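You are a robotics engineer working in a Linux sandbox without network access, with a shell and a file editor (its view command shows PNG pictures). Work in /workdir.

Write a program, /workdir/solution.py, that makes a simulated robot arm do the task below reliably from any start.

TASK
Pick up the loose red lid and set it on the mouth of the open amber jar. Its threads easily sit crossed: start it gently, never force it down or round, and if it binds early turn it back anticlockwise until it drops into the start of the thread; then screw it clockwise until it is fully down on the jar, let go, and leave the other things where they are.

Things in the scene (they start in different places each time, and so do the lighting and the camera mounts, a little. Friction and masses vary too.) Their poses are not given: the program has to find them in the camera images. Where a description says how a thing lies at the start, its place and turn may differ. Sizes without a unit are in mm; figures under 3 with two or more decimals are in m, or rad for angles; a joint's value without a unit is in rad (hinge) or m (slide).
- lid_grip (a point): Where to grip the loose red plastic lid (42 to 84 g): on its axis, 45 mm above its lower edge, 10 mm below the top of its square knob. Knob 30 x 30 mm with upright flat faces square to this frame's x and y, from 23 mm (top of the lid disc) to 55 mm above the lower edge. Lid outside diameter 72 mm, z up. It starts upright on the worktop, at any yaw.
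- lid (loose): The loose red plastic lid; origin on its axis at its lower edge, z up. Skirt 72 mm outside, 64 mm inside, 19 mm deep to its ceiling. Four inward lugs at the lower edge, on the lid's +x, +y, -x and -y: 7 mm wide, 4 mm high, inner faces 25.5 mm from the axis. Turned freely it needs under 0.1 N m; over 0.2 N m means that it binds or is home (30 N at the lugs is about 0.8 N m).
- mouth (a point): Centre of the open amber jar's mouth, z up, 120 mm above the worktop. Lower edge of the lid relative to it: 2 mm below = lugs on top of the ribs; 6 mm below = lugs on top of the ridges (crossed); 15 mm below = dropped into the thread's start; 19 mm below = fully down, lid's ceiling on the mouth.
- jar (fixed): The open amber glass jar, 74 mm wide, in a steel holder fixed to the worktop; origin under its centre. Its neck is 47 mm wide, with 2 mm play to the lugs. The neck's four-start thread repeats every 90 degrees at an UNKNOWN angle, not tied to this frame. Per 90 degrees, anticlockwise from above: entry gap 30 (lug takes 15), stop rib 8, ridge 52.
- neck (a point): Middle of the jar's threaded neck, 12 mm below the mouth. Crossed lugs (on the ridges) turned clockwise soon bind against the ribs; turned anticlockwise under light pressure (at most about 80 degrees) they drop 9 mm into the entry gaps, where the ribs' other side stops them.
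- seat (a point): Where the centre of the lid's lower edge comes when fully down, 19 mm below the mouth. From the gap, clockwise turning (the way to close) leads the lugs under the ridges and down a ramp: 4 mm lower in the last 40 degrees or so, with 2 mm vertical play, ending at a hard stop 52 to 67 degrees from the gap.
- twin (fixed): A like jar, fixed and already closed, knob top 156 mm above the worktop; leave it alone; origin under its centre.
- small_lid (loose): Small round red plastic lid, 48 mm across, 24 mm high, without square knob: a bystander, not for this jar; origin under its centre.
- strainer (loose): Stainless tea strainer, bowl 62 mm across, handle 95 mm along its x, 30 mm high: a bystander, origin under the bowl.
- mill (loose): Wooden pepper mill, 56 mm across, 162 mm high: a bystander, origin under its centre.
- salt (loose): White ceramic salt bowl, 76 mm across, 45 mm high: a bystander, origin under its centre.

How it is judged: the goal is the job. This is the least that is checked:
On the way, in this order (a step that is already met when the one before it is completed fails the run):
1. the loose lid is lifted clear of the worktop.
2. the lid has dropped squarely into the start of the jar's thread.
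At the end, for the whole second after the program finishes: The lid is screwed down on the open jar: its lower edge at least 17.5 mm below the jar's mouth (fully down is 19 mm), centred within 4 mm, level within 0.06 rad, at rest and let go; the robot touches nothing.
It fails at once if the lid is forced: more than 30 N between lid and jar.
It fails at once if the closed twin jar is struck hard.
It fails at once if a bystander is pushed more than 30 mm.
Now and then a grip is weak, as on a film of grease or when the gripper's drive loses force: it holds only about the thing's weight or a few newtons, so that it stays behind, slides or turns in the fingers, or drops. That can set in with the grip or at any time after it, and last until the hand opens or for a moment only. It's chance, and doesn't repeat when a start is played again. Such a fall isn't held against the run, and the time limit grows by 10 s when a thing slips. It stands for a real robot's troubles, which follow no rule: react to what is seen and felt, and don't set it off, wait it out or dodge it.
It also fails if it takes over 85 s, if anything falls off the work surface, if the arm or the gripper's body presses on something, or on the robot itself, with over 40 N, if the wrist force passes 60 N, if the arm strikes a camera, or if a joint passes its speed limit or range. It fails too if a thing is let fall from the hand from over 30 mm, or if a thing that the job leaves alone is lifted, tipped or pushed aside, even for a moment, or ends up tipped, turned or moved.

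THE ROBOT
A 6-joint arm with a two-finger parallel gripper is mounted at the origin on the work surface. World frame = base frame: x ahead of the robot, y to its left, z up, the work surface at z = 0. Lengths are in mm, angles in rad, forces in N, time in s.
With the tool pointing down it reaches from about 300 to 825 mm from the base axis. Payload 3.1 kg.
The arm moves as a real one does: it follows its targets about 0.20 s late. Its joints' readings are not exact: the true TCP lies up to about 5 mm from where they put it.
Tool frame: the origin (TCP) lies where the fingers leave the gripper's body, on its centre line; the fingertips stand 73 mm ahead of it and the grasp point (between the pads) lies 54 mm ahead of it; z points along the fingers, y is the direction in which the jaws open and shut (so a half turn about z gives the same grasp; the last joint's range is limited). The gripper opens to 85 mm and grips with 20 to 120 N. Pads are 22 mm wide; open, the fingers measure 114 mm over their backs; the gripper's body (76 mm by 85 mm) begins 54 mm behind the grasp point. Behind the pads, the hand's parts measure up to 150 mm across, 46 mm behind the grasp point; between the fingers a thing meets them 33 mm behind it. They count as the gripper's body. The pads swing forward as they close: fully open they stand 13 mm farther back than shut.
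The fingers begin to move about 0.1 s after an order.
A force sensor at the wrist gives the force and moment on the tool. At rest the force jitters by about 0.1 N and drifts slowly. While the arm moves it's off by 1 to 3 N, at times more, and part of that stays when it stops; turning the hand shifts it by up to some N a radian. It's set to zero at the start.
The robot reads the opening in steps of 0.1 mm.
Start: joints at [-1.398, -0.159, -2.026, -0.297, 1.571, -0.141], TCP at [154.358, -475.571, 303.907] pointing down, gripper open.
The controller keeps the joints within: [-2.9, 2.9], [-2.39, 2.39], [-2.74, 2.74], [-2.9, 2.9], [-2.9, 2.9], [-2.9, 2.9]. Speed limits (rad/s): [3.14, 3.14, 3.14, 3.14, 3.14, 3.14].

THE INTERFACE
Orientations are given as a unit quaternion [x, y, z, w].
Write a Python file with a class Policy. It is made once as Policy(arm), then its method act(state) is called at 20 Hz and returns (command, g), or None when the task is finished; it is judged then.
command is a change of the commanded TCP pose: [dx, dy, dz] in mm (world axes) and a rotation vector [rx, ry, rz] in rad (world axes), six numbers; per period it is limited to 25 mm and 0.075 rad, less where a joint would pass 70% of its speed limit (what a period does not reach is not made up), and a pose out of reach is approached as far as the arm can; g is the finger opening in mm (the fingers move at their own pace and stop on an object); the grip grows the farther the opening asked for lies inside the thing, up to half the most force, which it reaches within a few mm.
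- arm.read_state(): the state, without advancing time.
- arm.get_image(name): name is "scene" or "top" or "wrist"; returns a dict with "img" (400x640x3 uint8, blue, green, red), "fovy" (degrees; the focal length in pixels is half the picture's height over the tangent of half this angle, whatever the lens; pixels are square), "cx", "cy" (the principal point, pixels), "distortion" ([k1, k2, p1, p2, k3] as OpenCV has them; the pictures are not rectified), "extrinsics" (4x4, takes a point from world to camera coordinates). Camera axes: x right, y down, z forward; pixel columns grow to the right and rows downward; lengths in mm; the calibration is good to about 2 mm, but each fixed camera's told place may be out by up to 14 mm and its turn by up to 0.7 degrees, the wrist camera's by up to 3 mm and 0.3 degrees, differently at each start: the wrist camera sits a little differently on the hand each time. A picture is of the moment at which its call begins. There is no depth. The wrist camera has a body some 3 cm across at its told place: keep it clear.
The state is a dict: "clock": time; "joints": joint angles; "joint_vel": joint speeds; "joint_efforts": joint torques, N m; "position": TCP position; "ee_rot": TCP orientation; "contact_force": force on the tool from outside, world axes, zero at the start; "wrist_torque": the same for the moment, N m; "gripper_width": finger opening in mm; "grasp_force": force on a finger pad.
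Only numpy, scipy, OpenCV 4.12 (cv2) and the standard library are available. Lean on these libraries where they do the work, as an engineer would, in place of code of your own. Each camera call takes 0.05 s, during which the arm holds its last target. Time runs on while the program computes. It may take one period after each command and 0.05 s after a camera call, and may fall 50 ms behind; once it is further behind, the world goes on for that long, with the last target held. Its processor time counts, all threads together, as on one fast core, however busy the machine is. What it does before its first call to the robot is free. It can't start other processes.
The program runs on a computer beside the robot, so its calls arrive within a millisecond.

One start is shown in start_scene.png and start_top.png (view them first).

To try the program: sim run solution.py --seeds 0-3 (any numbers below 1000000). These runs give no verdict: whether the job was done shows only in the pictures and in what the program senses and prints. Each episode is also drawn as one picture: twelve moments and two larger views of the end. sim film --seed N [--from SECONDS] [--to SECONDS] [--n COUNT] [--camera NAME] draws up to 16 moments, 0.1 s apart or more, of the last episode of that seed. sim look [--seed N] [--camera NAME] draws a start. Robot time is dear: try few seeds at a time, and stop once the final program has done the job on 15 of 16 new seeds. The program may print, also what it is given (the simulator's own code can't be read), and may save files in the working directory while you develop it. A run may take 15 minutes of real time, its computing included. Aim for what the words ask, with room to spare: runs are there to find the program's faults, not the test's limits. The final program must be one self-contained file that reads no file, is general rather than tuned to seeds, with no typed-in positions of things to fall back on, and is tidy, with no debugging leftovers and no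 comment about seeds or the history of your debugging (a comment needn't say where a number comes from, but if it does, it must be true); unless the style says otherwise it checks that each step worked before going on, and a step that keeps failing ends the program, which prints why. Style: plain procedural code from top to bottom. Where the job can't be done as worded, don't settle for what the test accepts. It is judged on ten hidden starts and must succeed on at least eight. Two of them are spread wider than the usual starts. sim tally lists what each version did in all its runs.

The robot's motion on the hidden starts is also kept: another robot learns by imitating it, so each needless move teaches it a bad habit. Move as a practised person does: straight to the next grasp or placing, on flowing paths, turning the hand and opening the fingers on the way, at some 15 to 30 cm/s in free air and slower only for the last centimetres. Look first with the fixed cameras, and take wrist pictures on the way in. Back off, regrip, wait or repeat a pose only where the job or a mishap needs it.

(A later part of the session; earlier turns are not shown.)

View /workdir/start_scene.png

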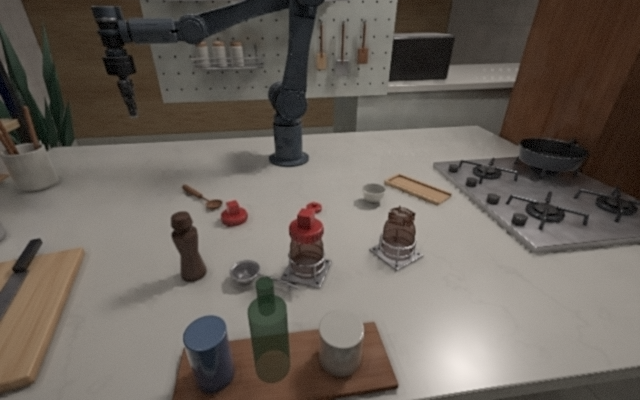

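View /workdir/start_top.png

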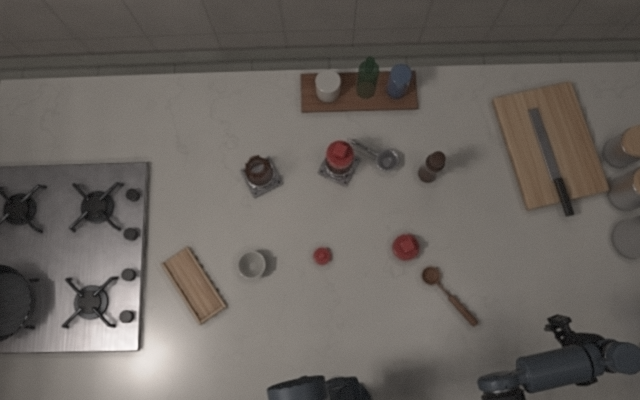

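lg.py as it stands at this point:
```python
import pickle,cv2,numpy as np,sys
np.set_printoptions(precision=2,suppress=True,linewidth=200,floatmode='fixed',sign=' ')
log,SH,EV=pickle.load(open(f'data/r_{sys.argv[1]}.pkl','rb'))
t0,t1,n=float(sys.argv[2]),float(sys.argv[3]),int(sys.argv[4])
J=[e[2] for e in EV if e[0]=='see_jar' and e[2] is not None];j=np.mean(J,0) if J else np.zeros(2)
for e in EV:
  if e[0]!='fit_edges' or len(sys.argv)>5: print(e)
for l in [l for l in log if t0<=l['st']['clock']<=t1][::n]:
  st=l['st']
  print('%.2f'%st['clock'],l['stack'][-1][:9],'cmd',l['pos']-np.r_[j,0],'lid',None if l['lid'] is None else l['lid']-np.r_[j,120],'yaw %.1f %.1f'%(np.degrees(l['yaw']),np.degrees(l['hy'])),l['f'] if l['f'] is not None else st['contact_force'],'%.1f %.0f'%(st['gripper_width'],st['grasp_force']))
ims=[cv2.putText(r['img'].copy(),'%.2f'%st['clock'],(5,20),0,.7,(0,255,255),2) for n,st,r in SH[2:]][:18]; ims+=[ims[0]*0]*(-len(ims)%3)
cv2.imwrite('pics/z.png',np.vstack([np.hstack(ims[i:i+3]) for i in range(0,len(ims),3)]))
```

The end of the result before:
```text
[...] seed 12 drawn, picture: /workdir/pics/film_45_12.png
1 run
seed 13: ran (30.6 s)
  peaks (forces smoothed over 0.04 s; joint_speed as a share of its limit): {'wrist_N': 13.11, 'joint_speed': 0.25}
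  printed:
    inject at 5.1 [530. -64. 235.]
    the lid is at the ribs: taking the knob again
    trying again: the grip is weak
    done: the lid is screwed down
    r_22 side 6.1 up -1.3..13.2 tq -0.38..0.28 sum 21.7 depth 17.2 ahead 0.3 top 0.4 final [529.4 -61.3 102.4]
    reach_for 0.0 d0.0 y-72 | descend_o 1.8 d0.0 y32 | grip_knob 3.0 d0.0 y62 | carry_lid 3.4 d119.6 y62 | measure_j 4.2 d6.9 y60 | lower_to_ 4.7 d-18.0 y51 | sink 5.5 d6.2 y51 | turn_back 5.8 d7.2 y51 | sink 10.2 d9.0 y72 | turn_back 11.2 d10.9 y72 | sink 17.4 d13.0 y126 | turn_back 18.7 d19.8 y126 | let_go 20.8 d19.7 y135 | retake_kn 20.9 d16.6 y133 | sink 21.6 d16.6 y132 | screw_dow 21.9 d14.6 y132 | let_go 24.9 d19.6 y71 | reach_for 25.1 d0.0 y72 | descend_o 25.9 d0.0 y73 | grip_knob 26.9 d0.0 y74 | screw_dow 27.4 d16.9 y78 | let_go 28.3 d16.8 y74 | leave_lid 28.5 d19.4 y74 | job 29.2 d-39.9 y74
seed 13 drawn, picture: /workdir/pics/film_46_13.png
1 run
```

```bash
cd /workdir && python3 lg.py 22 24.4 25.1 1 | grep -v see_; python3 lg.py 22 4.9 6.0 1| grep -v see_
```

View /workdir/pics/film_46_13.png

```text
24.40 screw_dow cmd [ -1.17   1.31 200.57] lid [ -1.13  -0.11 -18.45] yaw 71.4 72.6 [-0.45 -0.01  3.57  0.01] 29.0 60
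24.45 screw_dow cmd [ -1.17   1.31 200.57] lid [ -1.09  -0.17 -18.46] yaw 71.2 72.3 [-0.46 -0.08  4.00  0.02] 29.0 60
24.50 screw_dow cmd [ -1.16   1.30 200.57] lid [ -1.06  -0.26 -18.46] yaw 70.9 72.1 [-0.42 -0.47  4.37  0.02] 29.0 60
24.55 screw_dow cmd [ -1.16   1.30 200.57] lid [ -1.04  -0.31 -18.46] yaw 70.7 71.8 [-0.22 -0.32  4.69  0.02] 29.0 61
24.60 screw_dow cmd [ -1.16   1.30 200.57] lid [ -1.05  -0.38 -18.47] yaw 70.4 71.6 [-0.29 -0.30  4.85  0.03] 29.0 61
24.65 screw_dow cmd [ -1.15   1.30 200.57] lid [ -1.05  -0.43 -18.47] yaw 70.2 71.3 [ 0.01 -0.26  5.38  0.03] 29.0 61
24.70 screw_dow cmd [ -1.15   1.30 200.57] lid [ -1.04  -0.40 -18.52] yaw 69.9 71.2 [ 0.20 -0.59  5.60  0.07] 28.9 66
24.75 stop_turn cmd [ -1.15   1.30 200.57] lid [ -1.26  -0.12 -18.92] yaw 74.2 70.9 [ 0.54 -0.53  1.99  0.01] 29.8 18
24.80 stop_turn cmd [ -1.15   1.30 200.57] lid [ -1.59   0.11 -19.49] yaw 72.9 70.7 [ 1.60 -0.75  0.69  0.07] 29.8 11
24.85 let_go cmd [ -1.15   1.30 200.57] lid [ -1.61   0.14 -19.56] yaw 72.9 70.8 [ 1.40 -0.71  0.95  0.04] 29.8 10
24.90 let_go cmd [ -1.15   1.30 200.57] lid [ -1.67   0.30 -19.70] yaw 72.9 71.4 [ 0.64 -0.32  1.14  0.02] 29.9 10
24.95 let_go cmd [ -1.15   1.30 200.57] lid [ -1.65   0.43 -19.71] yaw 72.9 71.9 [ 0.26  0.23  0.89  0.02] 29.9 10
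25.00 let_go cmd [ -1.15   1.30 200.57] lid [ -1.75   0.48 -19.89] yaw 72.9 72.3 [ 0.04  0.13 -0.04  0.02] 35.8 0
25.05 reach_for cmd [ -0.01  -0.04 203.07] lid None yaw 72.9 72.5 [ 4.49 -2.26  0.25] 43.2 0
25.10 reach_for cmd [ -0.01  -0.04 208.07] lid None yaw 72.9 72.6 [ 4.48 -2.20 -0.03] 45.9 0
4.90 lower_to_ cmd [  0.14  -0.72 232.25] lid [-12.09 -34.23  20.11] yaw 50.6 50.2 [ 3.79 -3.94 -0.57] 28.7 63
4.95 lower_to_ cmd [   0.62    0.73  231.27] lid [ -9.00 -25.89  18.57] yaw 50.6 50.4 [ 3.38 -2.85 -0.63] 28.7 63
5.00 lower_to_ cmd [   0.62    0.73  229.55] lid [ -6.36 -17.55  16.37] yaw 50.6 50.6 [ 3.10 -2.78 -0.67] 28.7 63
5.10 lower_to_ cmd [   0.62    0.73  227.36] lid [-1.74 -1.34 12.75] yaw 50.6 51.1 [ 5.60  6.67 -1.39] 28.7 63
5.15 lower_to_ cmd [   0.62    0.73  226.63] lid [-0.77 -0.33 11.59] yaw 50.6 51.0 [ 3.95 -2.97 -0.48] 28.7 63
5.20 lower_to_ cmd [   0.62    0.73  226.03] lid [  0.23   0.69  10.60] yaw 50.6 50.9 [ 3.72 -2.31 -0.58] 28.7 63
5.25 lower_to_ cmd [   0.62    0.73  225.43] lid [ 1.26  1.36  9.87] yaw 50.6 50.9 [ 3.40 -2.51 -0.09] 31.3 0
5.30 lower_to_ cmd [   0.62    0.73  224.83] lid [ 2.04  1.16  9.32] yaw 50.6 50.8 [ 3.86 -2.23 -0.24] 31.5 0
5.35 lower_to_ cmd [   0.62    0.73  224.23] lid [ 2.59  0.63  8.79] yaw 50.6 50.7 [ 3.44 -3.20  0.38] 31.5 0
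5.40 lower_to_ cmd [   0.62    0.73  223.63] lid [ 2.78  0.54 -3.35] yaw 50.6 50.7 [ 3.46 -2.88  0.42] 31.5 0
5.50 sink cmd [   0.62    0.73  223.03] lid [ 1.71  0.54 -6.22] yaw 50.6 50.7 [-0.02  0.07  0.44  0.00] 31.5 0
5.55 sink cmd [   0.62    0.73  222.43] lid [ 1.41  0.47 -7.12] yaw 50.6 50.7 [ 0.12 -0.31  0.54  0.01] 31.5 0
5.60 sink cmd [   0.62    0.73  221.83] lid [ 1.97  0.39 -6.80] yaw 50.6 50.7 [ 0.58  0.19  2.06 -0.00] 28.6 60
5.65 sink cmd [   0.62    0.73  223.63] lid [ 2.20  0.49 -7.05] yaw 50.6 50.7 [-1.47  0.74  7.40 -0.01] 28.6 61
5.70 sink cmd [   0.62    0.73  223.63] lid [ 2.49  0.49 -7.14] yaw 50.6 50.7 [-1.87  0.84  9.65 -0.03] 28.6 61
5.75 turn_back cmd [   0.61    0.74  223.67] lid [ 2.65  0.44 -7.17] yaw 50.9 50.7 [-1.69  0.90  9.84 -0.01] 28.6 61
5.80 turn_back cmd [   0.59    0.75  223.70] lid [ 2.67  0.44 -7.15] yaw 51.1 50.7 [-1.68  0.97  9.71 -0.01] 28.6 61
5.85 turn_back cmd [   0.58    0.76  223.74] lid [ 2.66  0.45 -7.16] yaw 51.4 50.7 [-1.69  0.97  9.63 -0.02] 28.6 61
5.90 turn_back cmd [   0.56    0.77  223.77] lid [ 2.66  0.44 -7.15] yaw 51.6 50.7 [-1.73  0.91  9.60 -0.00] 28.6 61
5.95 turn_back cmd [   0.54    0.78  223.80] lid [ 2.65  0.43 -7.17] yaw 51.9 50.7 [-1.74  0.96  9.62 -0.02] 28.6 61
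6.00 turn_back cmd [   0.54    0.78  223.83] lid [ 2.67  0.42 -7.15] yaw 52.1 50.9 [-1.26  0.88  9.54 -0.05] 28.6 61
```

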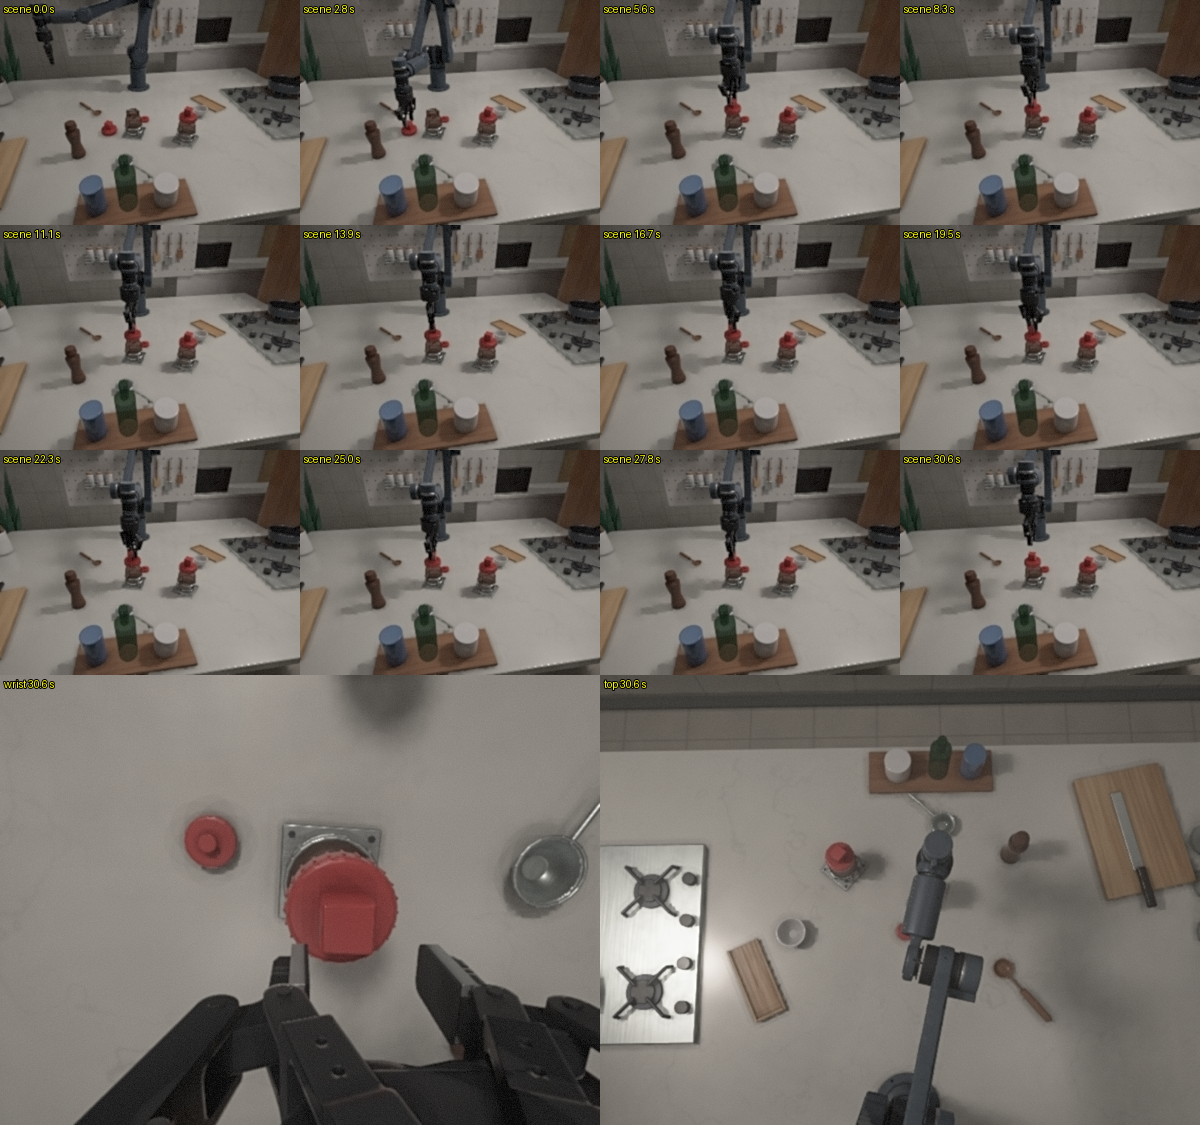

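```bash
cd /workdir && cat off.py; python3 off.py | head -20; time sim look --seed 100 --camera top; python3 -c "
import cv2,glob
for f in sorted(glob.glob('pics/look*')): print(f,cv2.imread(f).shape)"
```

```text
import pickle,time,numpy as np,solution as S
from types import SimpleNamespace as NS
np.set_printoptions(precision=2,suppress=True,linewidth=200)
class Arm:
  def __init__(s,d): s.d=d
  def get_image(s,n): return s.d[n]
  def read_state(s): return s.d['st']
def mk(d):
  b=NS(arm=Arm(d),state=d['st']);S.calibrate_wrist(b);return b
if __name__=='__main__':
  fe=S.fit_edges
  def f(*a,**k):
    r=fe(*a,**k);R.append(r);return r
  S.fit_edges=f;C=[]
  for k in range(16):
    R=[];d=pickle.load(open(f'data/start{k}.pkl','rb'));t=time.process_time()
    sc=S.survey(Arm(d));b=mk(d);C.append(R[0][0]);print(k,sc.lid,sc.jar,sc.twin,sc.mill,R[0],'%.3f'%(time.process_time()-t))
  print(np.mean(C,0))
  for k in range(3):
    log,shots,info=pickle.load(open(f'data/p3_{k}.pkl','rb'))
    b=mk({'wrist':shots[0],'st':shots[0]['st']})
    print(k,info[2])
    for s in shots[3:-2]:
      b.arm=Arm({'wrist':s});R=[];b.held=np.array([0,0,-info[2]]);t=time.process_time()
      S.see_knob_level(b,S.wrist_view(b));print(s['tag'],R[0],'%.3f'%(time.process_time()-t))
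0 [ 521.13 -188.76    0.  ] [565.74 210.78] [577.37  41.33] [ 672.17 -302.14] (array([ 0.  , -0.46,  0.07]), np.float64(1.0)) 0.258
1 [ 511.9  -196.24    0.  ] [582.33  97.66] [602.69 354.09] [ 631.82 -240.03] (array([-0.  ,  2.49, -0.2 ]), np.float64(1.0)) 0.743
2 [ 509.64 -234.17    0.  ] [552.53 295.11] [585.39 111.2 ] [ 652.58 -237.45] (array([-0.  ,  0.02, -0.88]), np.float64(1.0)) 0.257
3 [ 430.8 -162.     0. ] [472.99  64.69] [469.84 259.98] [ 633.51 -267.18] (array([0.  , 0.38, 0.59]), np.float64(1.0)) 0.280
4 [ 558.68 -213.34    0.  ] [603.42 182.  ] [563.2  -36.06] [ 676.39 -277.1 ] (array([-0.  ,  0.29, -3.15]), np.float64(1.0)) 0.298
5 [532.84 -87.09   0.  ] [518.84 277.43] [564.19  86.24] [ 621.88 -291.69] (array([ 0.  , -0.63,  1.21]), np.float64(1.0)) 0.327
6 [ 573.16 -291.44    0.  ] [579.27 -22.37] [655.32 225.26] [ 673.1  -314.13] (array([-0.  , -0.29, -1.69]), np.float64(1.0)) 0.300
7 [ 416.57 -152.31    0.  ] [463.76  30.22] [491.5  258.27] [ 664.92 -254.11] (array([0. , 1.3, 0.2]), np.float64(1.0)) 0.298
8 [ 516.57 -165.52    0.  ] [471.5  221.12] [521.35 -45.81] [ 660.79 -306.79] (array([0.  , 1.33, 0.03]), np.float64(1.0)) 0.274
9 [ 410.05 -152.74    0.  ] [547.72  -0.05] [563.51 172.33] [ 633.54 -243.52] (array([-0.  , -0.84, -0.01]), np.float64(1.0)) 0.279
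10 [ 428.4  -285.95    0.  ] [654.15 272.44] [609.15  64.36] [ 662.54 -269.82] (array([-0.  ,  2.36, -1.86]), np.float64(1.0)) 0.270
11 [ 537.32 -136.88    0.  ] [613.65   2.12] [605.34 273.02] [ 674.09 -290.74] (array([0.  , 0.65, 1.08]), np.float64(1.0)) 0.269
12 [ 389.42 -110.97    0.  ] [518.99 312.96] [518.48 122.45] [ 591.38 -301.49] (array([-0.  , -0.39, -1.19]), np.float64(1.0)) 0.276
13 [ 524.26 -166.92    0.  ] [547.26 -53.25] [627.56 169.52] [ 657.57 -279.37] (array([ 0.  , -1.1 ,  0.62]), np.float64(1.0)) 0.282
14 [ 434.4  -181.81    0.  ] [519.31 -58.6 ] [537.48 138.47] [ 679.18 -241.32] (array([-0.  , -0.34, -0.4 ]), np.float64(1.0)) 0.291
15 [ 461.38 -230.11    0.  ] [561.02 241.15] [549.08 -25.28] [ 682.11 -268.73] (array([0.  , 3.06, 0.82]), np.float64(1.0)) 0.291
[-0.    0.49 -0.3 ]
0 102.14246189983537
grasp (array([  -0.  ,    0.  , -100.65]), np.float64(1.0)) 0.048
grasp (array([  -0.  ,    0.  , -100.56]), np.float64(1.0)) 0.046
picture: /workdir/pics/look_5.png
pics/look_1.png (400, 640, 3)
pics/look_2.png (400, 640, 3)
pics/look_3.png (400, 640, 3)
pics/look_4.png (400, 640, 3)
pics/look_5.png (400, 640, 3)

real	0m11.841s
user	0m0.111s
sys	0m0.054s
```

```bash
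cd /workdir && mkdir -p looks && for s in $(seq 200 229); do for c in top scene; do p=$(sim look --seed $s --camera $c | sed 's/picture: //'); mv $p looks/${c}_$s.png; done; done
cat > off2.py <<'EOF'
import pickle,cv2,numpy as np,solution as S
from off import Arm
D=[pickle.load(open(f'data/start{k}.pkl','rb')) for k in range(16)]
for n in('top','scene'):
    P=np.array([np.linalg.inv(d[n]['extrinsics'])[:3,3] for d in D]);print(n,P.std(0),np.std([d[n]['fovy'] for d in D]))
mean={n:min(D,key=lambda d:np.abs(np.array(d[n]['extrinsics'])[:3,:3]-np.mean([e[n]['extrinsics'] for e in D],0)[:3,:3]).sum())[n] for n in('top','scene')}
ims=[]
for s in range(200,230):
    d={n:{**mean[n],'img':cv2.imread(f'looks/{n}_{s}.png')} for n in mean};im=d['top']['img'].copy()
    try:
        sc=S.survey(Arm(d));sh=S.snap(Arm(d),'top');print(s,sc.lid,sc.jar,sc.twin,sc.mill)
        for xy,z,c in((sc.lid,20,(0,255,0)),(sc.jar,80,(255,0,0)),(sc.twin,125,(0,255,255)),(sc.mill,80,(255,0,255))):
            if xy is not None: cv2.circle(im,tuple(S.project(sh,np.r_[xy[:2],z]).astype(int).tolist()),24,c,1)
    except S.Failure as e: print(s,e)
    ims.append(im[90:310,160:480])
cv2.imwrite('pics/z.png',np.vstack([np.hstack(ims[i:i+5]) for i in range(0,30,5)]))
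EOF
python3 off2.py
```

```text
top [14.74 11.43 13.27] 0.0
scene [17.26 12.01 13.38] 0.0
200 [ 468.94 -288.06    0.  ] [632.57 271.62] [618.16  44.84] [ 662.46 -238.49]
201 [ 434.24 -207.04    0.  ] [615.56 267.93] [590.84  46.87] [ 649.5  -317.95]
202 [ 529.2  -158.09    0.  ] [434.4  202.02] [443.14 -12.84] [ 652.08 -301.52]
203 [ 589.8  -167.03    0.  ] [667.74 221.11] [621.03  36.99] [ 695.29 -302.86]
204 [ 489.91 -185.6     0.  ] [484.99 255.38] [437.84  -5.22] [ 614.28 -251.14]
205 [ 580.5  -310.81    0.  ] [640.69 302.36] [598.38  86.46] [ 668.72 -268.94]
206 [ 471.79 -104.99    0.  ] [620.22 147.61] [625.62 -79.03] [ 654.33 -265.81]
207 [ 530.86 -264.47    0.  ] [592.77  94.81] [ 648.36 -121.37] [ 661.01 -321.09]
208 [ 510.7  -250.04    0.  ] [661.37 262.19] [637.35  47.91] [ 600.48 -269.92]
209 [496.93 -91.08   0.  ] [588.17  29.35] [587.85 241.18] [ 657.62 -290.67]
210 [ 542.04 -247.89    0.  ] [ 428.56 -111.91] [488.14 116.93] [ 695.53 -316.72]
211 [ 504.52 -216.44    0.  ] [494.91 145.66] [493.03 -27.68] [ 685.83 -258.33]
212 [ 522.65 -286.68    0.  ] [465.86 -85.24] [498.36 137.99] [ 683.9  -313.57]
213 [ 548.49 -110.59    0.  ] [443.24 -18.72] [487.01 189.29] [ 581.14 -288.47]
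214 [ 431.63 -218.04    0.  ] [535.59 182.32] [572.79 -11.11] [ 701.14 -305.81]
215 [ 411.27 -341.72    0.  ] [639.89 164.82] [600.33 -37.03] [ 669.06 -288.25]
216 [ 580.   -279.73    0.  ] [529.81 198.29] [508.55  -6.79] [ 698.63 -327.91]
217 [ 571.83 -130.3     0.  ] [603.01 349.43] [554.39 132.21] [ 671.46 -260.74]
218 [ 629.11 -249.73    0.  ] [596.47 220.41] [508.67 -14.56] [ 504.57 -168.08]
219 [ 549.15 -335.2     0.  ] [569.59 -36.14] [616.61 145.  ] [ 677.03 -249.84]
220 [ 536.27 -244.97    0.  ] [526.09 -93.18] [576.76  80.61] [ 698.58 -325.14]
221 [435.04 -74.68   0.  ] [592.29 310.38] [578.57 138.33] [ 680.63 -291.35]
222 [ 544.29 -208.67    0.  ] [539.6  -74.25] [458.36 177.71] [ 723.28 -239.8 ]
223 [ 536.27 -244.97    0.  ] [ 556.89 -114.82] [557.4  111.42] [ 689.59 -308.22]
224 [ 551.62 -127.42    0.  ] [645.48 -10.71] [594.33 173.09] [ 656.5  -224.62]
225 [ 509.93 -199.78    0.  ] [680.61 133.29] [686.15 -49.57] [ 640.47 -290.17]
226 [ 463.97 -143.75    0.  ] [624.2  260.17] [624.27   5.4 ] [ 668.58 -260.66]
227 [ 608.41 -237.96    0.  ] [692.48 -68.14] [630.25 150.8 ] [842.4  113.28]
228 [ 498.02 -347.48    0.  ] [621.69 238.09] [637.77  21.48] [ 648.52 -260.17]
229 [ 601.89 -195.41    0.  ] [502.85 337.3 ] [478.16  83.05] [ 669.63 -321.38]
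```

View /workdir/pics/z.png

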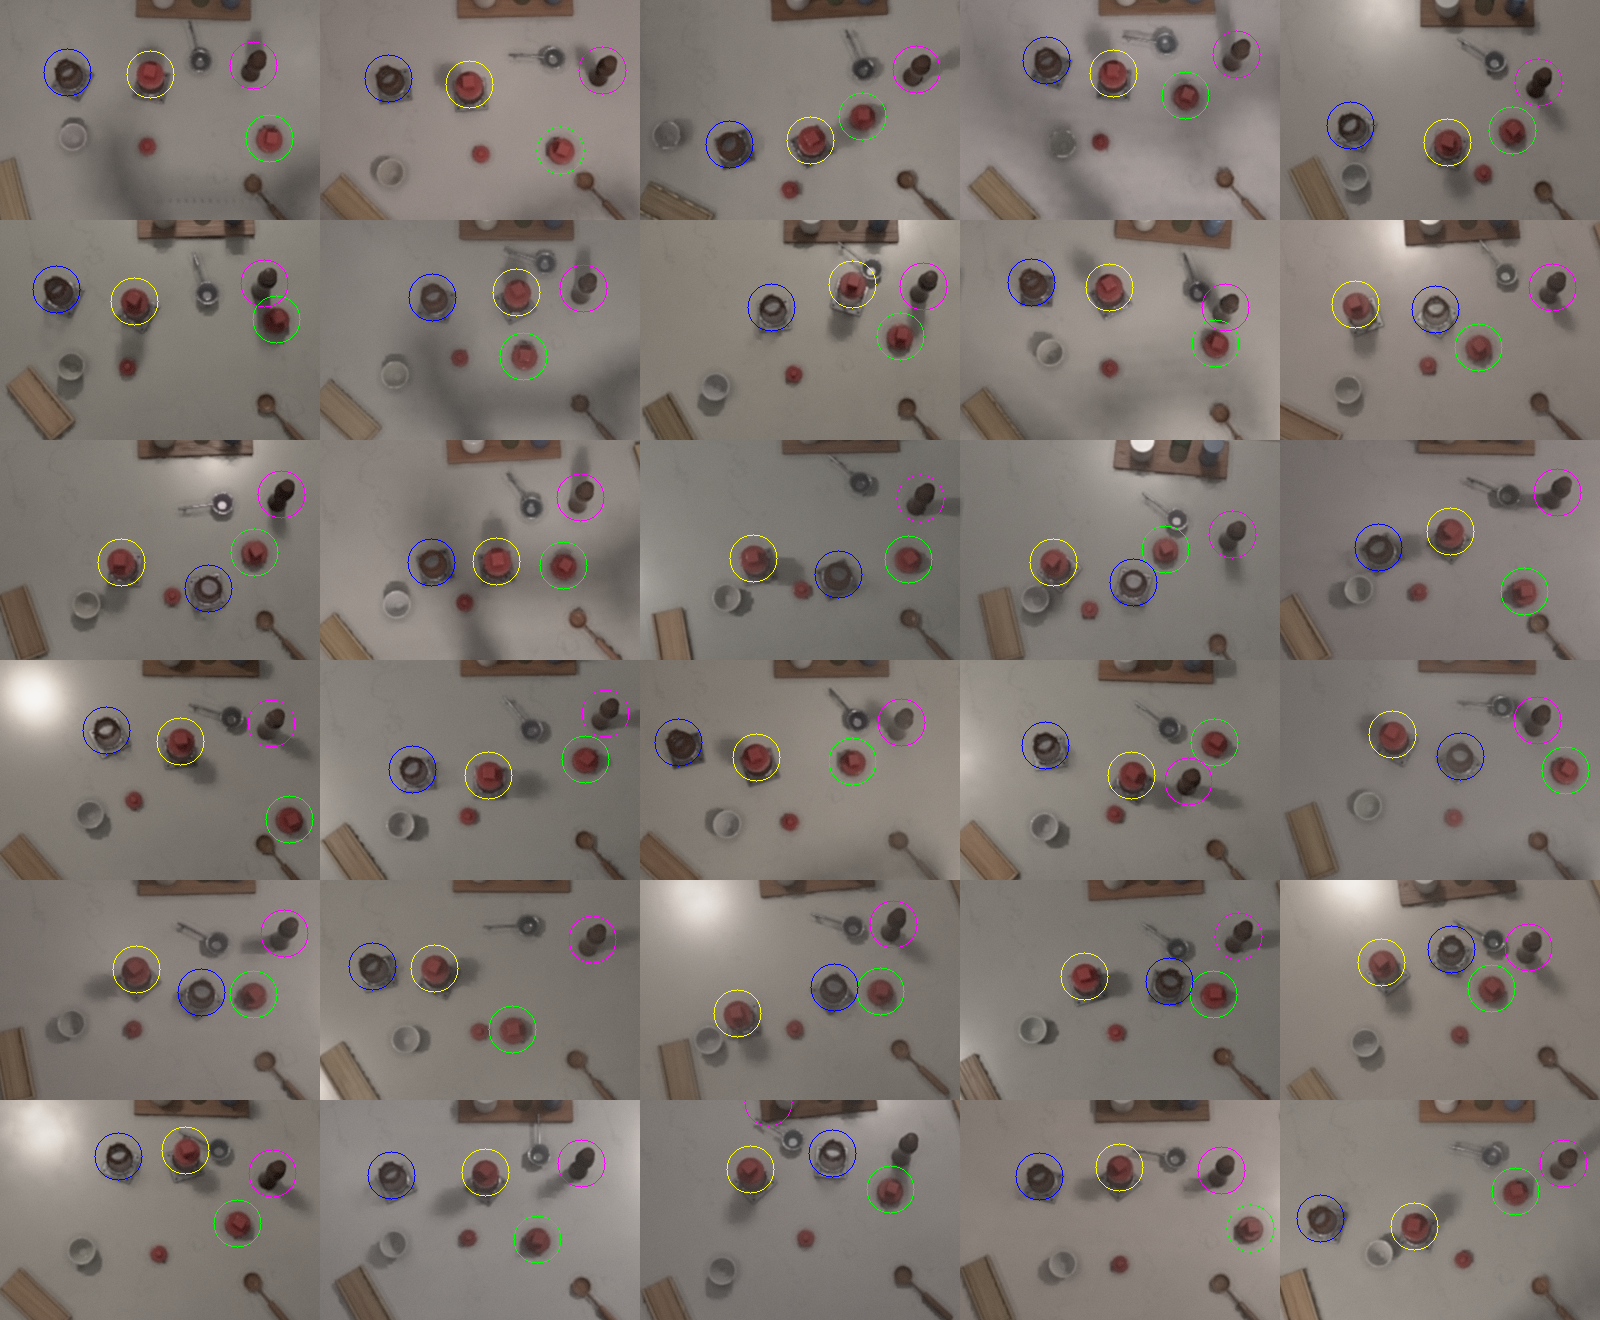

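```bash
cd /workdir && cat > off3.py <<'EOF'
import pickle,cv2,numpy as np,solution as S
from off import Arm
np.set_printoptions(precision=2,suppress=True)
D=[pickle.load(open(f'data/start{k}.pkl','rb')) for k in range(16)]
mean={n:min(D,key=lambda d:np.abs(np.array(d[n]['extrinsics'])[:3,:3]-np.mean([e[n]['extrinsics'] for e in D],0)[:3,:3]).sum())[n] for n in('top','scene')}
A=list(enumerate(D))+[(s,{n:{**mean[n],'img':cv2.imread(f'looks/{n}_{s}.png')} for n in mean}) for s in range(200,230)]
mo=S.match_outline
def m(shot,colour,xy,outline,slack,hollow=False):
    r=mo(shot,colour,xy,outline,slack,hollow);R.append((id(outline),slack,xy,r[0]));return r
S.match_outline=m
ims=[]
for s,d in A:
    R=[];sc=S.survey(Arm(d));out=''
    for nm,o in(('lid',S.LID_OUTLINE),('twin',S.TWIN_OUTLINE),('jar',S.JAR_OUTLINE),('mill',S.MILL_OUTLINE)):
        r=[x for x in R if x[0]==id(o)];c=sorted([(1.5*a[3]+b[3],a[3],b[3],b[2]) for a,b in zip(r,r[1:]) if a[1]==8 and b[1]==10],key=lambda x:-x[0])
        oth=[x for x in c if S.distance(x[3],c[0][3])>50]
        out+=' %s %.2f %.2f /%.2f'%(nm,c[0][1],c[0][2],c[0][0]-(oth[0][0] if oth else 0)) if c else ' none'
    print(s,out,sc.mill)
    if s in(227,216,217,219):
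        t=S.fixed_view(Arm(d),'top');u=S.fixed_view(Arm(d),'scene')
        ims.append(np.hstack([d['top']['img'][60:260,160:480],cv2.cvtColor((t.maps['brown'][60:260,160:480]*255).astype(np.uint8),8),d['scene']['img'][130:330,100:420],cv2.cvtColor((u.maps['brown'][130:330,100:420]*255).astype(np.uint8),8)]))
cv2.imwrite('pics/z.png',np.vstack(ims))
EOF
python3 off3.py
```

View /workdir/pics/z.png

```text
0  lid 0.97 0.92 /2.38 twin 0.98 0.87 /0.96 jar 0.85 0.75 /0.48 mill 0.92 0.85 /0.76 [ 672.17 -302.14]
1  lid 0.96 0.97 /2.40 twin 0.98 0.96 /1.11 jar 0.87 0.83 /1.13 mill 0.81 0.85 /0.65 [ 631.82 -240.03]
2  lid 0.96 0.79 /2.23 twin 0.96 0.90 /1.01 jar 0.75 0.79 /0.80 mill 0.83 0.85 /0.63 [ 652.58 -237.45]
3  lid 0.97 0.94 /2.39 twin 0.96 0.95 /1.07 jar 0.90 0.90 /1.18 mill 0.82 0.86 /0.70 [ 633.51 -267.18]
4  lid 0.95 0.81 /2.25 twin 0.97 0.86 /0.99 jar 0.88 0.89 /0.91 mill 0.82 0.82 /0.55 [ 676.39 -277.1 ]
5  lid 0.93 0.88 /2.27 twin 0.97 0.80 /0.99 jar 0.85 0.84 /1.06 mill 0.74 0.86 /0.48 [ 621.88 -291.69]
6  lid 0.97 0.97 /2.43 twin 0.97 0.95 /1.07 jar 0.89 0.85 /0.64 mill 0.90 0.92 /0.83 [ 673.1  -314.13]
7  lid 0.97 0.95 /2.41 twin 0.97 0.97 /1.08 jar 0.77 0.88 /0.51 mill 0.88 0.89 /1.00 [ 664.92 -254.11]
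8  lid 0.96 0.94 /2.38 twin 0.98 0.96 /1.09 jar 0.88 0.83 /0.74 mill 0.89 0.82 /0.74 [ 660.79 -306.79]
9  lid 0.96 0.91 /2.35 twin 0.97 0.94 /1.07 jar 0.86 0.87 /0.64 mill 0.91 0.85 /0.67 [ 633.54 -243.52]
10  lid 0.93 0.90 /2.30 twin 0.97 0.90 /1.08 jar 0.77 0.80 /0.65 mill 0.83 0.75 /0.65 [ 662.54 -269.82]
11  lid 0.95 0.94 /2.36 twin 0.96 0.94 /1.08 jar 0.82 0.86 /0.98 mill 0.75 0.85 /0.49 [ 674.09 -290.74]
12  lid 0.95 0.92 /2.35 twin 0.98 0.97 /1.13 jar 0.88 0.73 /0.93 mill 0.77 0.87 /0.55 [ 591.38 -301.49]
13  lid 0.96 0.93 /2.36 twin 0.97 0.94 /1.07 jar 0.73 0.82 /0.67 mill 0.82 0.87 /0.58 [ 657.57 -279.37]
14  lid 0.96 0.95 /2.40 twin 0.98 0.97 /1.09 jar 0.80 0.89 /0.87 mill 0.71 0.81 /0.34 [ 679.18 -241.32]
15  lid 0.89 0.95 /2.29 twin 0.94 0.95 /1.14 jar 0.72 0.74 /0.63 mill 0.67 0.88 /0.43 [ 682.11 -268.73]
200  lid 0.97 0.59 /2.05 twin 0.98 0.74 /0.84 jar 0.84 0.63 /0.40 mill 0.90 0.70 /0.48 [ 662.46 -238.49]
201  lid 0.98 0.94 /2.41 twin 0.98 0.90 /0.84 jar 0.85 0.91 /0.66 mill 0.90 0.84 /0.66 [ 649.5  -317.95]
202  lid 0.98 0.94 /2.40 twin 0.98 0.86 /0.96 jar 0.95 0.82 /0.66 mill 0.93 0.87 /0.71 [ 652.08 -301.52]
203  lid 0.95 0.74 /2.17 twin 0.98 0.95 /1.11 jar 0.84 0.86 /0.70 mill 0.86 0.85 /0.57 [ 695.29 -302.86]
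204  lid 0.95 0.98 /2.41 twin 0.96 0.95 /1.07 jar 0.73 0.69 /0.28 mill 0.90 0.95 /1.03 [ 614.28 -251.14]
205  lid 0.98 0.42 /1.88 twin 0.98 0.95 /0.92 jar 0.83 0.85 /0.79 mill 0.81 0.91 /0.79 [ 668.72 -268.94]
206  lid 0.94 0.75 /2.17 twin 0.98 0.74 /0.91 jar 0.86 0.88 /1.04 mill 0.74 0.66 /0.29 [ 654.33 -265.81]
207  lid 0.97 0.98 /2.43 twin 0.94 0.96 /1.00 jar 0.74 0.86 /0.61 mill 0.79 0.93 /0.74 [ 661.01 -321.09]
208  lid 0.96 0.71 /2.14 twin 0.98 0.86 /0.99 jar 0.86 0.77 /0.64 mill 0.76 0.68 /0.23 [ 600.48 -269.92]
209  lid 0.93 0.98 /2.37 twin 0.90 0.71 /0.79 jar 0.54 0.80 /0.64 mill 0.73 0.63 /0.40 [ 657.62 -290.67]
210  lid 0.97 0.96 /2.42 twin 0.98 0.96 /1.07 jar 0.88 0.84 /0.65 mill 0.86 0.91 /0.83 [ 695.53 -316.72]
211  lid 0.97 0.86 /2.32 twin 0.99 0.86 /0.98 jar 0.94 0.87 /0.94 mill 0.82 0.66 /0.38 [ 685.83 -258.33]
212  lid 0.96 0.93 /2.37 twin 0.96 0.97 /1.08 jar 0.91 0.91 /0.80 mill 0.87 0.87 /0.76 [ 683.9  -313.57]
213  lid 0.92 0.84 /2.23 twin 0.96 0.94 /1.12 jar 0.81 0.82 /1.02 mill 0.70 0.77 /0.52 [ 581.14 -288.47]
214  lid 0.94 0.94 /2.35 twin 0.95 0.90 /1.02 jar 0.79 0.89 /1.02 mill 0.74 0.87 /0.41 [ 701.14 -305.81]
215  lid 0.97 0.92 /2.37 twin 0.98 0.97 /0.93 jar 0.76 0.90 /0.68 mill 0.82 0.89 /0.61 [ 669.06 -288.25]
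216  lid 0.98 0.96 /2.43 twin 0.99 0.85 /0.95 jar 0.83 0.83 /0.63 mill 0.85 0.92 /0.78 [ 698.63 -327.91]
217  lid 0.95 0.92 /2.35 twin 0.98 0.98 /1.12 jar 0.83 0.88 /0.88 mill 0.53 0.80 /0.02 [ 671.46 -260.74]
218  lid 0.97 0.86 /2.31 twin 0.98 0.86 /0.99 jar 0.76 0.89 /0.60 mill 0.93 0.89 /0.72 [ 504.57 -168.08]
219  lid 0.97 0.83 /2.28 twin 0.99 0.91 /1.04 jar 0.73 0.84 /0.88 mill 0.79 0.86 /0.80 [ 677.03 -249.84]
220  lid 0.90 0.91 /2.27 twin 0.94 0.97 /1.06 jar 0.77 0.90 /0.95 mill 0.64 0.83 /0.24 [ 698.58 -325.14]
221  lid 0.94 0.92 /2.33 twin 0.96 0.93 /1.08 jar 0.68 0.71 /0.44 mill 0.81 0.85 /0.56 [ 680.63 -291.35]
222  lid 0.91 0.93 /2.29 twin 0.92 0.97 /1.09 jar 0.72 0.91 /0.81 mill 0.77 0.32 /0.24 [ 723.28 -239.8 ]
223  lid 0.98 0.84 /2.31 twin 0.98 0.97 /0.88 jar 0.85 0.88 /0.83 mill 0.82 0.73 /0.51 [ 689.59 -308.22]
224  lid 0.94 0.95 /2.36 twin 0.92 0.94 /1.03 jar 0.69 0.56 /0.49 mill 0.71 0.73 /0.54 [ 656.5  -224.62]
225  lid 0.96 0.95 /2.39 twin 0.97 0.91 /1.03 jar 0.76 0.88 /0.50 mill 0.89 0.89 /0.87 [ 640.47 -290.17]
226  lid 0.88 0.95 /2.27 twin 0.89 0.96 /1.09 jar 0.73 0.88 /0.76 mill 0.71 0.89 /0.50 [ 668.58 -260.66]
227  lid 0.94 0.59 /2.00 twin 0.96 0.68 /0.82 jar 0.64 0.20 /0.08 mill 0.87 0.00 /0.02 [842.4  113.28]
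228  lid 0.84 0.70 /1.96 twin 0.91 0.75 /0.97 jar 0.77 0.87 /0.77 mill 0.77 0.79 /0.45 [ 648.52 -260.17]
229  lid 0.93 0.92 /2.32 twin 0.96 0.88 /1.05 jar 0.83 0.85 /0.71 mill 0.85 0.89 /0.84 [ 669.63 -321.38]
```

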